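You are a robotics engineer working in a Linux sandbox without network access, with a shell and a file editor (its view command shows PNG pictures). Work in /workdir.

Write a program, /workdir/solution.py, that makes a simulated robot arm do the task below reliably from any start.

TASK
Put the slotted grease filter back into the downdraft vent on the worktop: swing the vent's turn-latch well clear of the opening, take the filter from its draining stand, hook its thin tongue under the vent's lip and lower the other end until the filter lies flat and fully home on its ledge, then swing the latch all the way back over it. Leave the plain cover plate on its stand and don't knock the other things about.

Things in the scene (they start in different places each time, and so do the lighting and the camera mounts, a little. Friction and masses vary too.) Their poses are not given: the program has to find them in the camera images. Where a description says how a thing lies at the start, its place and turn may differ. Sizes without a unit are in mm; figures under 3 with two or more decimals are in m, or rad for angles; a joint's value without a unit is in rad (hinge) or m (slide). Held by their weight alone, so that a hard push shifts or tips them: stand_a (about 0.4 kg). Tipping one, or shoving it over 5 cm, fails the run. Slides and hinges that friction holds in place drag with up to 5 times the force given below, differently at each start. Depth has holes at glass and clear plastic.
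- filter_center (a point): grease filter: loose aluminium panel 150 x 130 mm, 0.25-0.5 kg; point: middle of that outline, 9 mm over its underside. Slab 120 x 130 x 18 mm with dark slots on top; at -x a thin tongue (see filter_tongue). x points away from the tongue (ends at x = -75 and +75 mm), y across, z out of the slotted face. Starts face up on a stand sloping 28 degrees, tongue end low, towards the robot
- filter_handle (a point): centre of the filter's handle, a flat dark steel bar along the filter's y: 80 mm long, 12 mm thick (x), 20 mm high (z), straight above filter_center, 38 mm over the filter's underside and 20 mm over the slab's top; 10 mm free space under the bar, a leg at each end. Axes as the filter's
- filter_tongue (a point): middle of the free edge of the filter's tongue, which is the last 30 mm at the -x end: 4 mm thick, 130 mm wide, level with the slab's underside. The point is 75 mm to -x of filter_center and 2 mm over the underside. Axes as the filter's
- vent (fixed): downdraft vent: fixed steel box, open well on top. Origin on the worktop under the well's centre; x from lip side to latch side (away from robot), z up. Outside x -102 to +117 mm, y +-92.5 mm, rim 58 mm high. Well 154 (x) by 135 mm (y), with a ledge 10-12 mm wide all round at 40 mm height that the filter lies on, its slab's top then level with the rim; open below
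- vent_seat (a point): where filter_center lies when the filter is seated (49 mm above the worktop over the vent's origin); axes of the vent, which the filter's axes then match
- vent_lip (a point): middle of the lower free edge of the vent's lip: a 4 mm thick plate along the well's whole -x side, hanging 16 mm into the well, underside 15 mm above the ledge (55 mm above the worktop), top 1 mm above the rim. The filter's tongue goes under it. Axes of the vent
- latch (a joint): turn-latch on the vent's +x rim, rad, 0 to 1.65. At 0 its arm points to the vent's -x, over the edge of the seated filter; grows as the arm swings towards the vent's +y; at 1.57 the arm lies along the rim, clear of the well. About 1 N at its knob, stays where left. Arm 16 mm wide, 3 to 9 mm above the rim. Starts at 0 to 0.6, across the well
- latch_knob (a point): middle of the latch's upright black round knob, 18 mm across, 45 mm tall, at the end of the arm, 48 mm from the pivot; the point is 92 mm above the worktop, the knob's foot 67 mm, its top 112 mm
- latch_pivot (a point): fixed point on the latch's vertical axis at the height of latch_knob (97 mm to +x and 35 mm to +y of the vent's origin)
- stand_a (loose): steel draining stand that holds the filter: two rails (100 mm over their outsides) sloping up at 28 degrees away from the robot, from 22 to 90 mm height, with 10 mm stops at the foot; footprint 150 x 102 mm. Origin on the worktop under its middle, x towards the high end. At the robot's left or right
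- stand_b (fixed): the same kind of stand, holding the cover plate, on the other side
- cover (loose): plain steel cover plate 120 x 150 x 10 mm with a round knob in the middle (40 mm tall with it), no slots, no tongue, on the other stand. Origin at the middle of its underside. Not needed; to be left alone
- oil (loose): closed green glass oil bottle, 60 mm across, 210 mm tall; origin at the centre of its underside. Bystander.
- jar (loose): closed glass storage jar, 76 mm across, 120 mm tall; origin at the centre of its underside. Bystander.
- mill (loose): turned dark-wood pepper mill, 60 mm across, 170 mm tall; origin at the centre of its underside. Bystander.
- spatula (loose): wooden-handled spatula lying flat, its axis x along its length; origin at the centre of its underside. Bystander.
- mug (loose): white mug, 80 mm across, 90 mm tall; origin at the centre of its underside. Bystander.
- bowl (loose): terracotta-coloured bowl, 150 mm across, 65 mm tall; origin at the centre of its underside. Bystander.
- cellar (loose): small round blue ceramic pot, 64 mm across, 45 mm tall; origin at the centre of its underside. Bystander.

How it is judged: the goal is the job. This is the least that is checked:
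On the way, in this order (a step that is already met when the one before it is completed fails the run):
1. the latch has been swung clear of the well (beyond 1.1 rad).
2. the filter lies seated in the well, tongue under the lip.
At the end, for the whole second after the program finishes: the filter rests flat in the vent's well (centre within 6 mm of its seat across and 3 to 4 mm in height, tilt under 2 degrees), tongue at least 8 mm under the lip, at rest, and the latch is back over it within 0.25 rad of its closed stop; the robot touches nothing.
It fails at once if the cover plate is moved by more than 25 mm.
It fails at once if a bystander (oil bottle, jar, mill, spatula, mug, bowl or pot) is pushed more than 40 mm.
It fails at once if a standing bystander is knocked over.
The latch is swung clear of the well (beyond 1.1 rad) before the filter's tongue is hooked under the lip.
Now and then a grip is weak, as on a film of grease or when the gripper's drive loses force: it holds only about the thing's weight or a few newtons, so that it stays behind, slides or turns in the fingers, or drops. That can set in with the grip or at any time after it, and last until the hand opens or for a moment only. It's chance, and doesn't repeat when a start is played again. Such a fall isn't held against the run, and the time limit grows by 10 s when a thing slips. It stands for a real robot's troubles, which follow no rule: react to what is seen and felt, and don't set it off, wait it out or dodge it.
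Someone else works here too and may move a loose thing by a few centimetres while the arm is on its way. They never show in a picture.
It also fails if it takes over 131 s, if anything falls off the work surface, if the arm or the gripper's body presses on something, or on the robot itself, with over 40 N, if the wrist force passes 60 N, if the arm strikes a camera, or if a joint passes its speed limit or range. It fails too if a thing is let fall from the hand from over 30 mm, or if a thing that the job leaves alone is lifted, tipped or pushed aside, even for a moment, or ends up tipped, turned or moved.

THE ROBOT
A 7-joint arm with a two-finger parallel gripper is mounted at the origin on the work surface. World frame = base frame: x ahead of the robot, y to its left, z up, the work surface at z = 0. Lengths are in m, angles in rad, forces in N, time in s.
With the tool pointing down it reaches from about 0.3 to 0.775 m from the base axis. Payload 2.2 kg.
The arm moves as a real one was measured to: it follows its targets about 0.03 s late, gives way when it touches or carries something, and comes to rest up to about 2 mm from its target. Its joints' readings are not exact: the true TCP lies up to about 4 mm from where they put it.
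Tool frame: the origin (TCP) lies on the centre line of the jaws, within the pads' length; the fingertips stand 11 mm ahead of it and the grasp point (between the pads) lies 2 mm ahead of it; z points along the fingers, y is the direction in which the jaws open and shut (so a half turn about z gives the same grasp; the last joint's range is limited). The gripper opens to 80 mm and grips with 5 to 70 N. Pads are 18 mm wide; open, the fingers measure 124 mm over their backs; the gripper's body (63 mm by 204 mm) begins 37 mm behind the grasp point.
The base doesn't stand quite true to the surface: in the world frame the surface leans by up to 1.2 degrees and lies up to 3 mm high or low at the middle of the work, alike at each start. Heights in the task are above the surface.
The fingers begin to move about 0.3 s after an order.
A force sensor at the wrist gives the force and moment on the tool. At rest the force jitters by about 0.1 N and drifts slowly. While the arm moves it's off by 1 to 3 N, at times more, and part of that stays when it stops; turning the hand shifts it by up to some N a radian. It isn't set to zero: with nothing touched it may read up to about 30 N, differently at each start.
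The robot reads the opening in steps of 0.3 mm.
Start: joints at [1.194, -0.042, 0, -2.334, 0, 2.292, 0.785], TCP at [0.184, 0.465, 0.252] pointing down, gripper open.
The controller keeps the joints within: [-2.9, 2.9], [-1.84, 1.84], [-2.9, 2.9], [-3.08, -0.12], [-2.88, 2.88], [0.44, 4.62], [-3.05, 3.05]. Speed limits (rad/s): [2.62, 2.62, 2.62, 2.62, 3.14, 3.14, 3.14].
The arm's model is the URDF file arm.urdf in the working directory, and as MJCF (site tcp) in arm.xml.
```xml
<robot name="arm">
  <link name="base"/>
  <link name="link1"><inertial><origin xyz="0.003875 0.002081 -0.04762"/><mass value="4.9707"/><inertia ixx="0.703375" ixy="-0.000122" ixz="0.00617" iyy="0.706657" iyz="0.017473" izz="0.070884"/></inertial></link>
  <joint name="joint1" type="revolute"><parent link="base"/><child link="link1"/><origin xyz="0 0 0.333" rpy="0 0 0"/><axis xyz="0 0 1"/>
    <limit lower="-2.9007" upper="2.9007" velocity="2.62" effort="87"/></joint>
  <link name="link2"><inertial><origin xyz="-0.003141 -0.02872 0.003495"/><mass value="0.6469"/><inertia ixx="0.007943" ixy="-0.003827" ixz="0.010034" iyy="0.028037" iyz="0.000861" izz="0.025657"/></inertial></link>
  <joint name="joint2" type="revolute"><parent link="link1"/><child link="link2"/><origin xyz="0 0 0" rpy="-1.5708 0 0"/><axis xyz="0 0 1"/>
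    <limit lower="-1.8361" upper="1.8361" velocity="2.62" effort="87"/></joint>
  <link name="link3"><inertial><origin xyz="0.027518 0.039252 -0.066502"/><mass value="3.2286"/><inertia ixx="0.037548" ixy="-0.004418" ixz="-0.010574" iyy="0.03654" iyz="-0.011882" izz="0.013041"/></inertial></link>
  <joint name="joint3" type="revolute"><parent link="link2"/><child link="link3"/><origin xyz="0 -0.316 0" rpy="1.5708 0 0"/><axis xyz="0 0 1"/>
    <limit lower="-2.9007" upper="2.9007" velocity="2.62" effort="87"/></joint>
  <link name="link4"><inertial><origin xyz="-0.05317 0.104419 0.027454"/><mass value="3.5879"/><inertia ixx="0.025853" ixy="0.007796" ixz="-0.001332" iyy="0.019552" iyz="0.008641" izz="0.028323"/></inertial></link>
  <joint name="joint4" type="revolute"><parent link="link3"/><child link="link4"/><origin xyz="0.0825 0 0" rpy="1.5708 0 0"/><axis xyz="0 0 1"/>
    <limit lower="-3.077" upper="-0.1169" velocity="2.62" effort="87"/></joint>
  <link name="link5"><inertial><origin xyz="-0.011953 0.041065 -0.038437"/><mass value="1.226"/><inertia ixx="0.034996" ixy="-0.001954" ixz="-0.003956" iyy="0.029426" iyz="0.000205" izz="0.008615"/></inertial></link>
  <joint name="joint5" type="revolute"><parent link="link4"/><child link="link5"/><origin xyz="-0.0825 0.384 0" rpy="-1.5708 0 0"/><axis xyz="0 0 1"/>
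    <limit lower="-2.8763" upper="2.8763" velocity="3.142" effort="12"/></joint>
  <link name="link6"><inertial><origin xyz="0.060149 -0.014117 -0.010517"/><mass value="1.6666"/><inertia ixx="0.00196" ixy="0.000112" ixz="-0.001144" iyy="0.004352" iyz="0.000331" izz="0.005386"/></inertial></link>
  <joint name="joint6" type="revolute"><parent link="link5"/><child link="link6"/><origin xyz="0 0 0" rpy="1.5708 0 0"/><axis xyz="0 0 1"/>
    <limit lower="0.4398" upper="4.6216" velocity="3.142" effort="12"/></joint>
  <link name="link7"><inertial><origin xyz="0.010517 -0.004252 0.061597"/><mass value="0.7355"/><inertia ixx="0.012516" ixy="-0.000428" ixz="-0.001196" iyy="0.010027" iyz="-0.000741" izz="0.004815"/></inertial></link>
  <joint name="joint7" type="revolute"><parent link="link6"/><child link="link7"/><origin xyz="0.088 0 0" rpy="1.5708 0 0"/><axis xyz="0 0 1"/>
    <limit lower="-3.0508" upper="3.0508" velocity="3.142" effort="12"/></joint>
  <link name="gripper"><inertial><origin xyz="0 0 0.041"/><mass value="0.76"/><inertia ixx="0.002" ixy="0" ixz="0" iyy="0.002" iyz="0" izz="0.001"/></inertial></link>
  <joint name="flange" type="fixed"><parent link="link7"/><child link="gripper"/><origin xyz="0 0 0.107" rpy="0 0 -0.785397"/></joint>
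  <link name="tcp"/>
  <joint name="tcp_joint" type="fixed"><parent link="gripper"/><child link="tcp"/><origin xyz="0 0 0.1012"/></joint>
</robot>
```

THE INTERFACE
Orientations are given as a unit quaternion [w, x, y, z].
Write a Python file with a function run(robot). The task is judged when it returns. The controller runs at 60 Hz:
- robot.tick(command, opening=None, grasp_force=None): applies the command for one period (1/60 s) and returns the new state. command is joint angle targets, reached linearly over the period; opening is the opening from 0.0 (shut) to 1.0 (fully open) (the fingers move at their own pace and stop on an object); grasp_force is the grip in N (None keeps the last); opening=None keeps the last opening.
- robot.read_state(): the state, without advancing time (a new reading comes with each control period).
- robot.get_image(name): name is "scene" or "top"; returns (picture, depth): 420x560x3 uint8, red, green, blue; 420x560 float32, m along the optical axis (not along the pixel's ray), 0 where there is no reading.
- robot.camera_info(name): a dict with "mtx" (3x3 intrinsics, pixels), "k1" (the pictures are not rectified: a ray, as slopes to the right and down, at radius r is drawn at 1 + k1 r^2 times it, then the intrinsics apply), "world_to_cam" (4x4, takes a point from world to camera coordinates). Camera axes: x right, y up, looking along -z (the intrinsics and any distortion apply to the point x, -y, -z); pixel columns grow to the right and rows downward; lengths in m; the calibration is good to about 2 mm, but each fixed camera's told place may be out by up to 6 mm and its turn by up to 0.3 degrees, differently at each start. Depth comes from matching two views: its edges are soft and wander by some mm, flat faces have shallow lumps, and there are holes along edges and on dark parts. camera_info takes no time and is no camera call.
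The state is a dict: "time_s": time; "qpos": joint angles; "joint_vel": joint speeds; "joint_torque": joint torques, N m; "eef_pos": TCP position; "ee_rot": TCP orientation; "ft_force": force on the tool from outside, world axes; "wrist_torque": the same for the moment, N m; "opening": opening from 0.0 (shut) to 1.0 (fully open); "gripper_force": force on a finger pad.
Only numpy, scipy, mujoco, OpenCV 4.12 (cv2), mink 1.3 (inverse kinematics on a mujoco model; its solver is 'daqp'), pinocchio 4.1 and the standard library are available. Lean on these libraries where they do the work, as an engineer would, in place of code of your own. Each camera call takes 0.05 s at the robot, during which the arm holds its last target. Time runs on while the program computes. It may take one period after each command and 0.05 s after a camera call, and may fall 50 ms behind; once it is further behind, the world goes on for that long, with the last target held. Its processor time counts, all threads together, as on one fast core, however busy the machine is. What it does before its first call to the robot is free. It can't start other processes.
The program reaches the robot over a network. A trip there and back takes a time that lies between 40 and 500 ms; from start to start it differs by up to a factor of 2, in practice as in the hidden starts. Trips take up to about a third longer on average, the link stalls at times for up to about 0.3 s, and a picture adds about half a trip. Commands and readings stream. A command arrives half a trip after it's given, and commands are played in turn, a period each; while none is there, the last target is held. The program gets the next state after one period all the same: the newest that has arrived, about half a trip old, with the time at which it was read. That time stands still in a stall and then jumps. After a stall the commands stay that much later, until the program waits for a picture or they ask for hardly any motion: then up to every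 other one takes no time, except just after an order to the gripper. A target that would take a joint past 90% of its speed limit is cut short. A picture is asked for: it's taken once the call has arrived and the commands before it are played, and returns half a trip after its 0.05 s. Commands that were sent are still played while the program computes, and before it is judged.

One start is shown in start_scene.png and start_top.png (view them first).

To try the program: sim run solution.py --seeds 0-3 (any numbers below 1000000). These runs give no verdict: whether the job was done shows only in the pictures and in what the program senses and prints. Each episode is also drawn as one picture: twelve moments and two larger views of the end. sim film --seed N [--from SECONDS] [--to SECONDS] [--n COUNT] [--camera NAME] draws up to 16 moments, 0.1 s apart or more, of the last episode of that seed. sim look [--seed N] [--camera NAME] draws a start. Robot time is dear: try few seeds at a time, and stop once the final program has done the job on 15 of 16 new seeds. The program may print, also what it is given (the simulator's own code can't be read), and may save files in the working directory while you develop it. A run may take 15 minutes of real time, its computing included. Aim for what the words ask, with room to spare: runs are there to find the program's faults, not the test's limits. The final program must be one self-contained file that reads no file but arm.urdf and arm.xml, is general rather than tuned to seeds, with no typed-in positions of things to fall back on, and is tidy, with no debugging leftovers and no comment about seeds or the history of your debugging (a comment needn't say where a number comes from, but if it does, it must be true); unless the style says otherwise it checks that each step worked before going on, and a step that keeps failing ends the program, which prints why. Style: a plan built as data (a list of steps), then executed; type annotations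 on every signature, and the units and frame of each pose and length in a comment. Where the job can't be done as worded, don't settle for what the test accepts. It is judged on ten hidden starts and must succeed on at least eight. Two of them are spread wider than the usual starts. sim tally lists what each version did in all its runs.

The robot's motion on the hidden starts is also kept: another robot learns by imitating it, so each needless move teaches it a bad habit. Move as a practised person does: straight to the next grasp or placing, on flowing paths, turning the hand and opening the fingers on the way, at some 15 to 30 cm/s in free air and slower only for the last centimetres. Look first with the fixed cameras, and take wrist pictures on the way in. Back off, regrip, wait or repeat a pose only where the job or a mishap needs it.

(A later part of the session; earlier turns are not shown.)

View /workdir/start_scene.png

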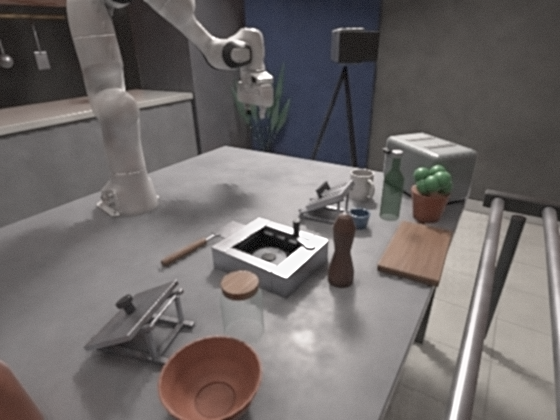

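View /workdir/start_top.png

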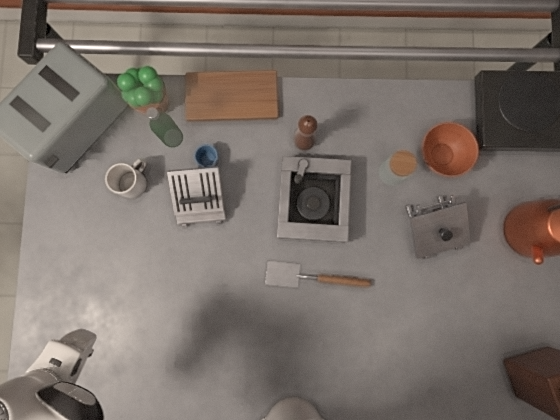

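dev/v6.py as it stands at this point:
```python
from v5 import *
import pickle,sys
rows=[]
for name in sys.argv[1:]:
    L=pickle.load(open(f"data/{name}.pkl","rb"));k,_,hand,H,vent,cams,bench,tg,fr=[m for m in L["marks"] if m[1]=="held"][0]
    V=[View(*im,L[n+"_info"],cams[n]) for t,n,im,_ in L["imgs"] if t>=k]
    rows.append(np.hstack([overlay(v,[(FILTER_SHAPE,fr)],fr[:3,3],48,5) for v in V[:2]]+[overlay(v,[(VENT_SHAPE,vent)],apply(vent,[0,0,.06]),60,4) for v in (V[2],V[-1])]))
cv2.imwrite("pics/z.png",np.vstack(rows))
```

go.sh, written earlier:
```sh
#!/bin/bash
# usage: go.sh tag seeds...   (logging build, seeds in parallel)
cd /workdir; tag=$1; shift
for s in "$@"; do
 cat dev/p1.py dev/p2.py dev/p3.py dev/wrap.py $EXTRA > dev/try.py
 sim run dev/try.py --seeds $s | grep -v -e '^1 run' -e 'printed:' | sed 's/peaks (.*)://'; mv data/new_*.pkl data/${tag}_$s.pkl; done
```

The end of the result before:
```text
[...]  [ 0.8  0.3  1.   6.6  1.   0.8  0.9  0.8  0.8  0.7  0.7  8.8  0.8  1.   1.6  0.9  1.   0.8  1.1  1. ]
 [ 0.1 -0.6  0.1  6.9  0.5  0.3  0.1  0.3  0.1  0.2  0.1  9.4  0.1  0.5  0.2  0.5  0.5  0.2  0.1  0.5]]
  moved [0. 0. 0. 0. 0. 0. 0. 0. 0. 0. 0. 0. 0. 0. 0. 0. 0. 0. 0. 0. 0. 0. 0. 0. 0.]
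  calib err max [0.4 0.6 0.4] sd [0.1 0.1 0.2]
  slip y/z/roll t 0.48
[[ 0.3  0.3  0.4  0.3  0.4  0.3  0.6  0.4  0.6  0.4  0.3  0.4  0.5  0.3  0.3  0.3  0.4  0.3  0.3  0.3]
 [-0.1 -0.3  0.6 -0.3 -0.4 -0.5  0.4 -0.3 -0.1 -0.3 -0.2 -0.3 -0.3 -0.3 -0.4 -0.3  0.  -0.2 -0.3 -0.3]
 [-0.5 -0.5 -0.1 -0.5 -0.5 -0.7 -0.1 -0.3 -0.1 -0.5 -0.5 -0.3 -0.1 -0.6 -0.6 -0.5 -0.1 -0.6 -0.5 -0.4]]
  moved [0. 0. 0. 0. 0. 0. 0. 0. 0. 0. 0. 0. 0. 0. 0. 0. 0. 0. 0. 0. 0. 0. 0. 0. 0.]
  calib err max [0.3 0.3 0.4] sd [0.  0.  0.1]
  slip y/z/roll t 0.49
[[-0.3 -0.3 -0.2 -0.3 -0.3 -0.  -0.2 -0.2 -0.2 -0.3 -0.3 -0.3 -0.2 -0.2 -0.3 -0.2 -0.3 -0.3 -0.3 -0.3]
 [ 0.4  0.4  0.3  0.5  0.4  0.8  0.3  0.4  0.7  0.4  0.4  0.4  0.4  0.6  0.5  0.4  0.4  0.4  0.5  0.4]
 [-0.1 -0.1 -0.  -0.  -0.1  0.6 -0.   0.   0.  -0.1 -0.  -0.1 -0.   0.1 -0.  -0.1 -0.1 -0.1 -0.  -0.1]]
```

```bash
cd /workdir; mk(){ echo "FAULT=$1" > dev/x.py; cat dev/fault.py >> dev/x.py; }
mk '("carry the filter",1.0)'; EXTRA=dev/x.py dev/go.sh g 6
mk '("hook and lower the filter",0.0)'; EXTRA=dev/x.py dev/go.sh g 8
mk '("carry the filter",1.5)'; EXTRA=dev/x.py dev/go.sh g 10
printf '_s=survey\ndef _s2(job):\n    _s(job);job.nudge=-0.005\nPLAN[0]=Step(PLAN[0].name,_s2)\n' > dev/x.py; EXTRA=dev/x.py dev/go.sh g 11
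```

```text
seed 6: ran (30.82 s, 0.84 s of it while the program computed)
   {'wrist_N': 22.6, 'joint_speed': 0.55}
    13.9 s, hook and lower the filter: the filter slipped from the fingers
      held [-2.6 -3.1  1.3 -2.  -0.4  0.7] 5 25.7 97.90010602237544
      down True flush True 0.0375 [-0.6 -0.9  5.2]
      final latch 0.09 flush True
    Done: the filter is seated and the latch is at 0.09 rad.
seed 6 drawn, picture: /workdir/pics/film_23_6.png
seed 8: ran (38.34 s, 1.62 s of it while the program computed)
   {'wrist_N': 16.65, 'joint_speed': 0.56}
      held [ 0.4  1.3 -0.3 -3.  -0.2  5.3] 4 28.0 87.92490797418678
      down False flush False 0.0429 [ 1.3 -1.1 16.5]
    16.6 s, hook and lower the filter: the filter slipped from the fingers
      held [ 0.5 -0.7 -1.8 -3.4 -0.5  2.8] 3 26.8 88.28594571239758
      down True flush True 0.0375 [-0.6 -0.2 -1.4]
      final latch -0.08 flush True
    Done: the filter is seated and the latch is at -0.08 rad.
seed 8 drawn, picture: /workdir/pics/film_24_8.png
seed 10: ran (36.68 s, 1.12 s of it while the program computed)
   {'wrist_N': 6.53, 'joint_speed': 0.56}
    15.2 s, hook and lower the filter: the filter slipped from the fingers
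      held [-3.2 -0.3  0.5 -3.5 -0.2  1.9] 4 36.6 91.92128589835278
      down True flush True 0.0375 [-0.7 -0.2  1.3]
      final latch 0.01 flush True
    Done: the filter is seated and the latch is at 0.01 rad.
seed 10 drawn, picture: /workdir/pics/film_25_10.png
seed 11: ran (24.79 s, 1.1 s of it while the program computed)
   {'wrist_N': 8.78, 'joint_speed': 0.55}
      held [-1.4  6.7  0.9 -1.5 -2.7  5.5] 11 24.3 108.5
      down True flush True 0.0375 [1.1 2.2 3.9]
      final latch 0.03 flush True
    Done: the filter is seated and the latch is at 0.03 rad.
seed 11 drawn, picture: /workdir/pics/film_26_11.png
```

```bash
cd /workdir; python dev/tl.py g_6; cp pics/tl.png pics/tl1.png; python dev/tl.py g_11;  python dev/v6.py g_11 g_10 g_6
```

View /workdir/pics/tl1.png

View /workdir/pics/tl.png

View /workdir/pics/z.png

```text
23.583333333333332
18.933333333333334
```

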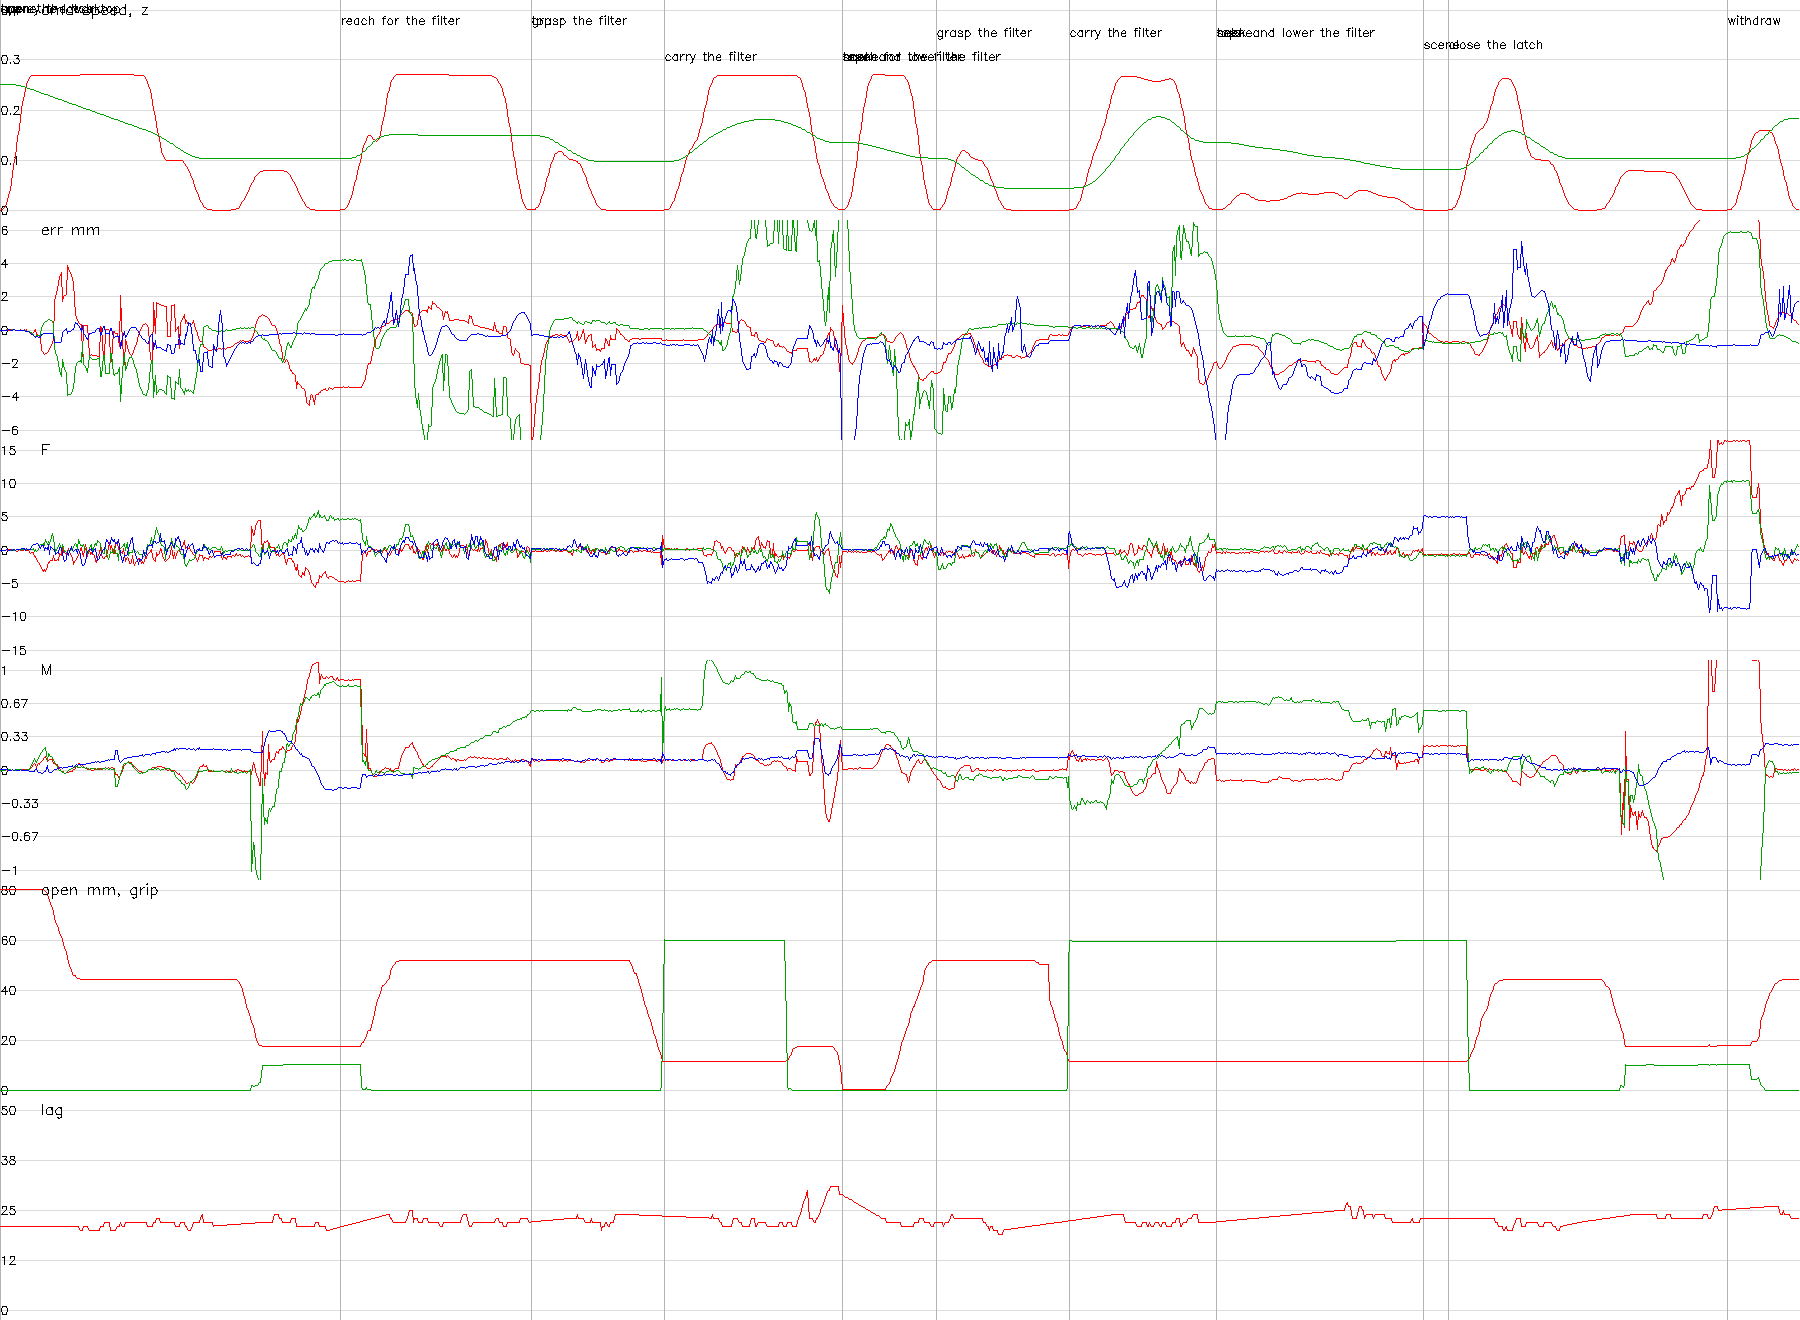

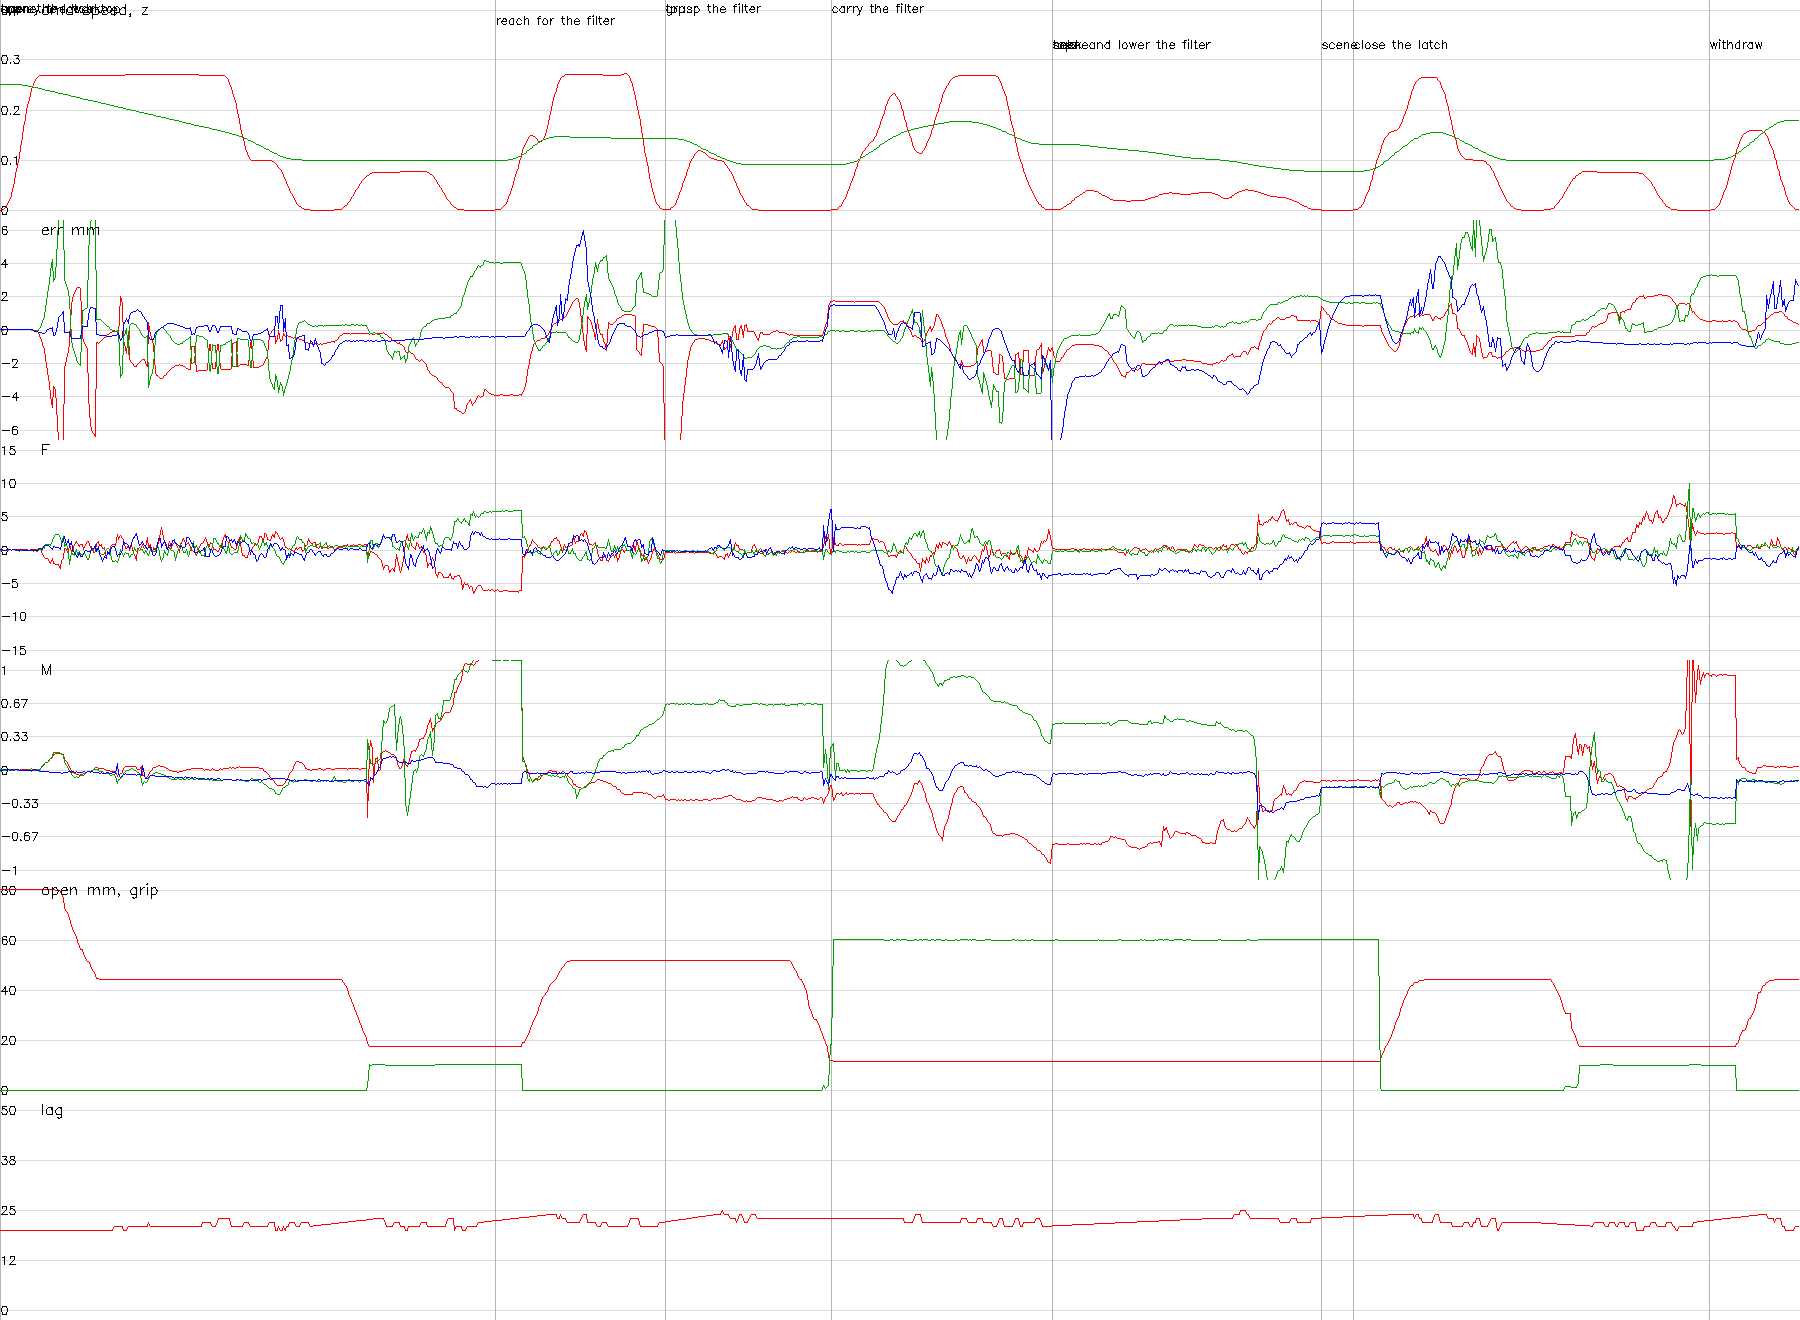

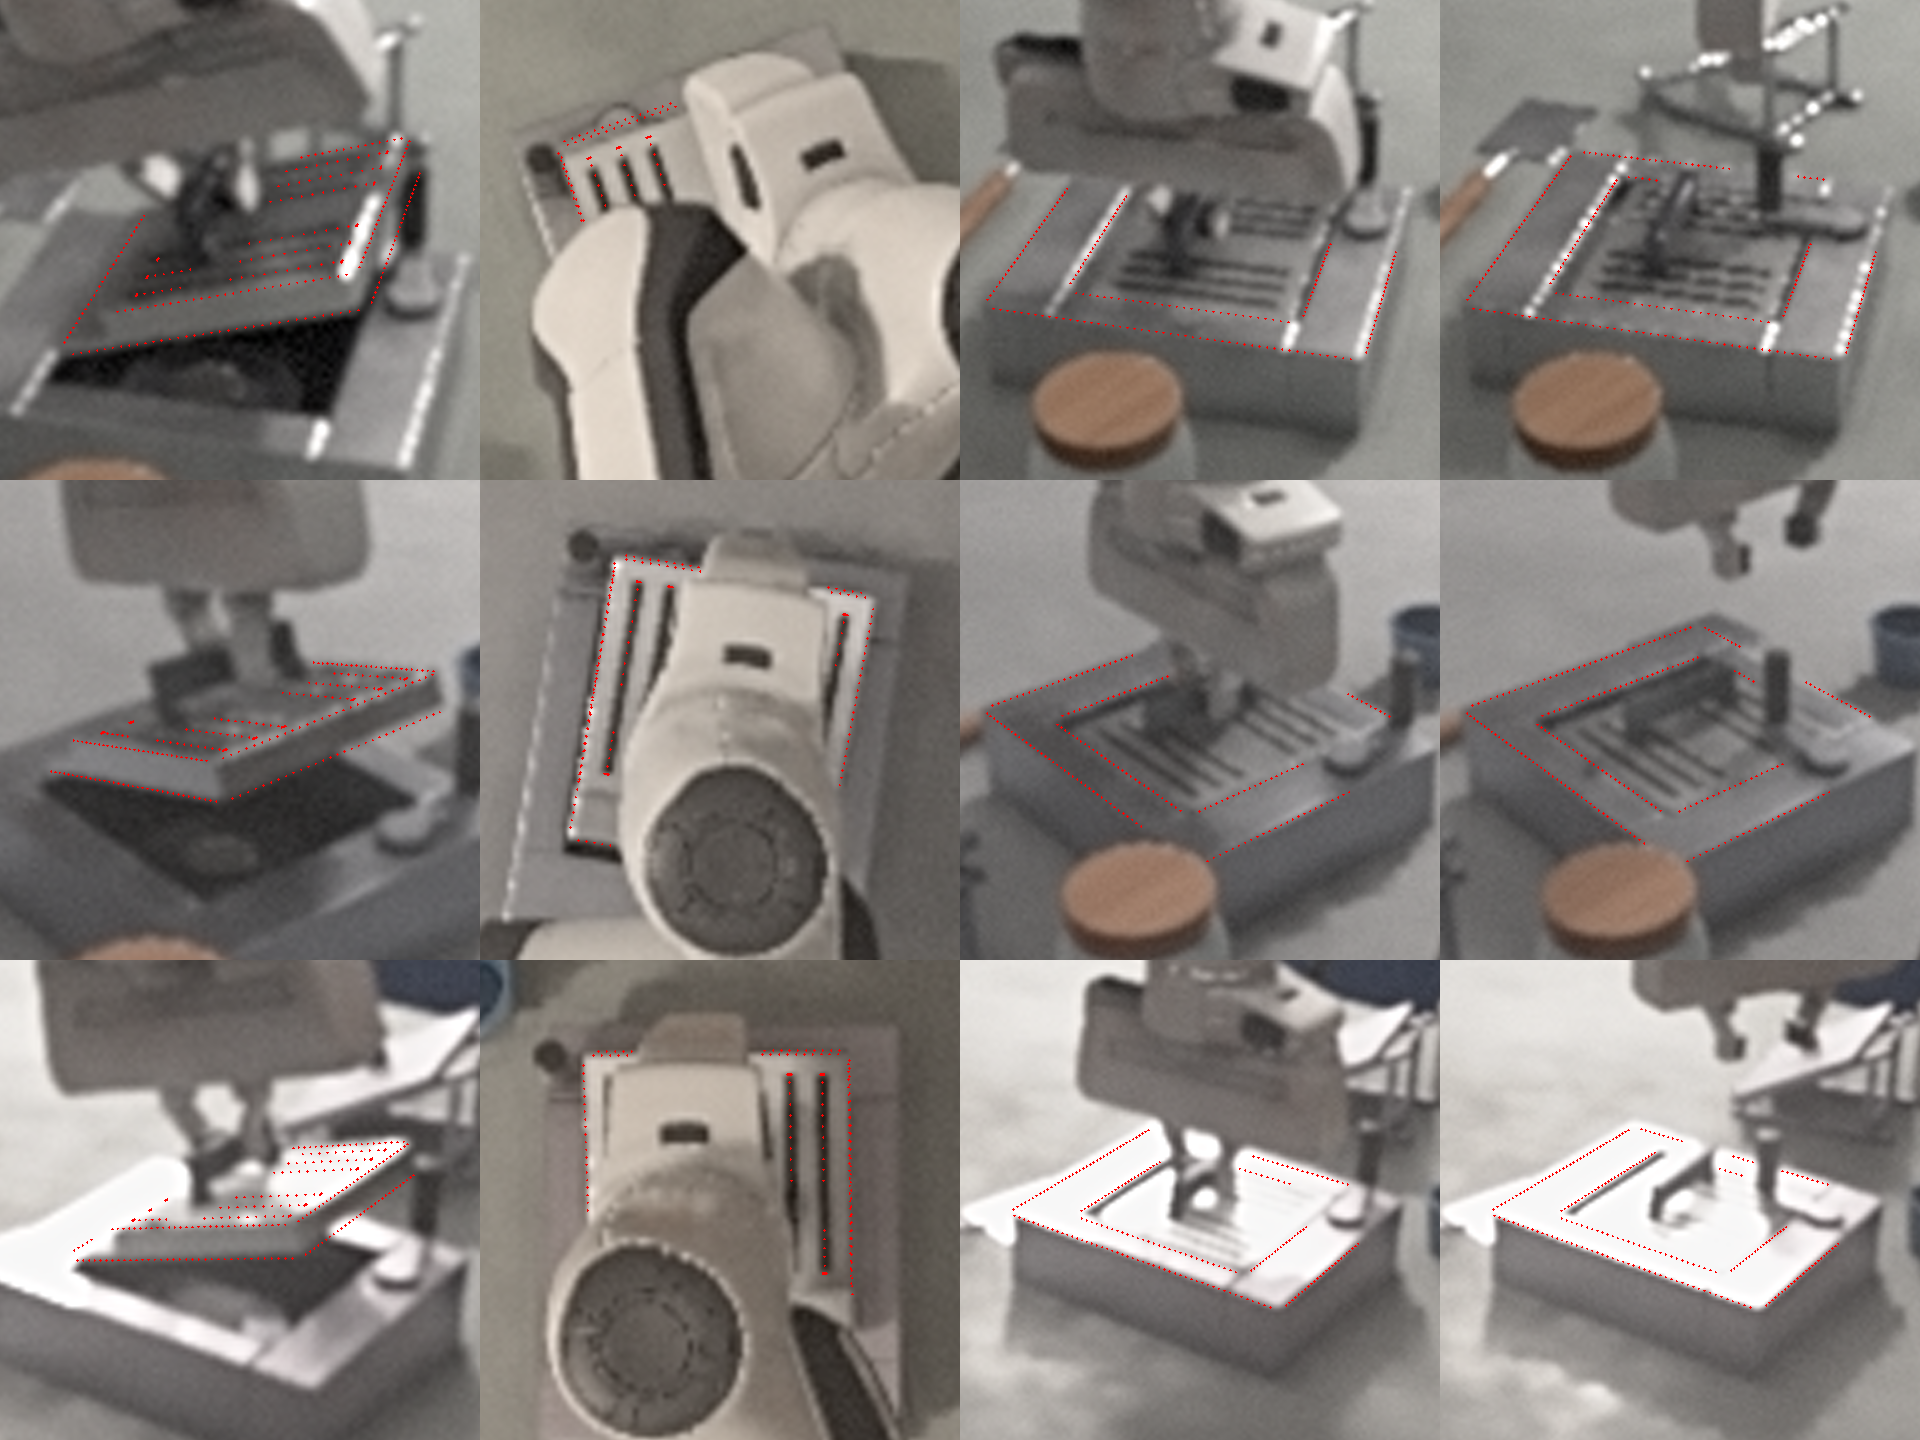

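```bash
cd /workdir; cat > dev/t3.py <<'E'
exec(open("dev/rp.py").read())
for name in "a_0 a_3 b_1 b_2 b_4 b_5 f_7 f_9 g_6 g_8 g_10 g_11".split():
    L,job=open_log(name);v=view(L,job,1);P=apply(inv(job.vent),v.cloud()[v.valid]);z=(P[:,2]>.012)&(P[:,2]<.046)
    a=P[z&(abs(P[:,1]+VENT_Y)<.012)&(P[:,0]>-.085)&(P[:,0]<.1),1]+VENT_Y;b=P[z&(abs(P[:,0]-.117)<.012)&(abs(P[:,1])<.075),0]-.117
    c=P[(abs(P[:,2]-.058)<.01)&(abs(P[:,0]+.082)<.01)&(abs(P[:,1])<.07),2]-.058
    o="%s wall x %.1f (%d) y %.1f (%d) z %.1f"%(name,np.median(b)*1e3,len(b),np.median(a)*1e3,len(a),np.median(c)*1e3)
    hs=[m for m in L["marks"] if m[1]=="held"]
    if hs:
        m=hs[0];i=[k for k,x in enumerate(L["imgs"]) if x[0]==m[0] and x[1]=="scene"][-1];V=[view(L,job,i),view(L,job,i+1)];g=m[2]@m[3];tr=(0.004, 0.004, 0.003, 0.006, 0.006, 0.008)
        for n,vs in(("both",V),("top",V[1:]),("scene",V[:1])):
            f=refine(vs,FILTER_SHAPE,g,tr);o+="  %s %s %.2f"%(n,((apply(inv(job.vent)@f.frame,TONGUE_TIP)-apply(inv(job.vent)@g,TONGUE_TIP))*1e3).round(1),f.support/f.expected)
    print(o)
E
OMP_NUM_THREADS=1 python dev/t3.py
```

```text
a_0 wall x -1.7 (277) y -2.3 (415) z 0.4
a_3 wall x -3.5 (480) y -1.3 (380) z 1.4
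b_1 wall x -2.4 (52) y 3.4 (668) z 1.3  both [-4.5 -2.9  1.2] 0.28  top [-4.7 -3.   1.4] 0.51  scene [-2.4 -2.3  1.8] 0.10
b_2 wall x -3.0 (382) y 1.0 (604) z 0.6  both [-2.3  3.7 -1.3] 0.38  top [-2.8  3.9 -1.1] 0.54  scene [0.9 2.3 0.4] 0.31
b_4 wall x -2.0 (129) y 0.6 (448) z -1.0  both [-4.1  4.3 -1.8] 0.27  top [4.5 4.1 1.7] 0.50  scene [-2.6  2.5 -0.8] 0.18
b_5 wall x -2.6 (270) y 2.9 (472) z -0.5  both [-2.3 -2.3 -0.5] 0.36  top [-2.6 -2.5 -1.5] 0.63  scene [-0.7 -0.9  0.1] 0.18
f_7 wall x -3.4 (141) y -0.7 (669) z 0.7  both [-3.1 -2.2 -1.8] 0.32  top [-3.1 -2.  -1.1] 0.61  scene [-2.9 -3.8 -1.2] 0.16
f_9 wall x -3.3 (434) y 1.2 (573) z 0.8  both [-2.2 -2.4  1.4] 0.37  top [-2.  -2.4  0.2] 0.60  scene [-2.9  0.5  0.3] 0.26
g_6 wall x -3.0 (238) y 3.0 (622) z -0.7  both [-2.9 -2.9  0.4] 0.26  top [-2.9 -3.  -1.1] 0.50  scene [2.8 1.2 1.7] 0.19
g_8 wall x -3.4 (573) y -1.4 (553) z -0.6  both [ 0.5  1.6 -0.2] 0.32  top [0.2 1.9 1.2] 0.56  scene [ 1.2 -1.5  0.7] 0.24
g_10 wall x -2.5 (597) y -2.5 (302) z 0.2  both [-3.2 -0.1 -0.5] 0.40  top [-3.6  0.1  1.1] 0.58  scene [-0.1 -0.5  0.5] 0.26
g_11 wall x -1.7 (105) y 1.4 (664) z -0.1  both [-1.6  6.8  0.3] 0.22  top [3.1 6.2 1.7] 0.40  scene [-2.6  7.7 -0.4] 0.22
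```

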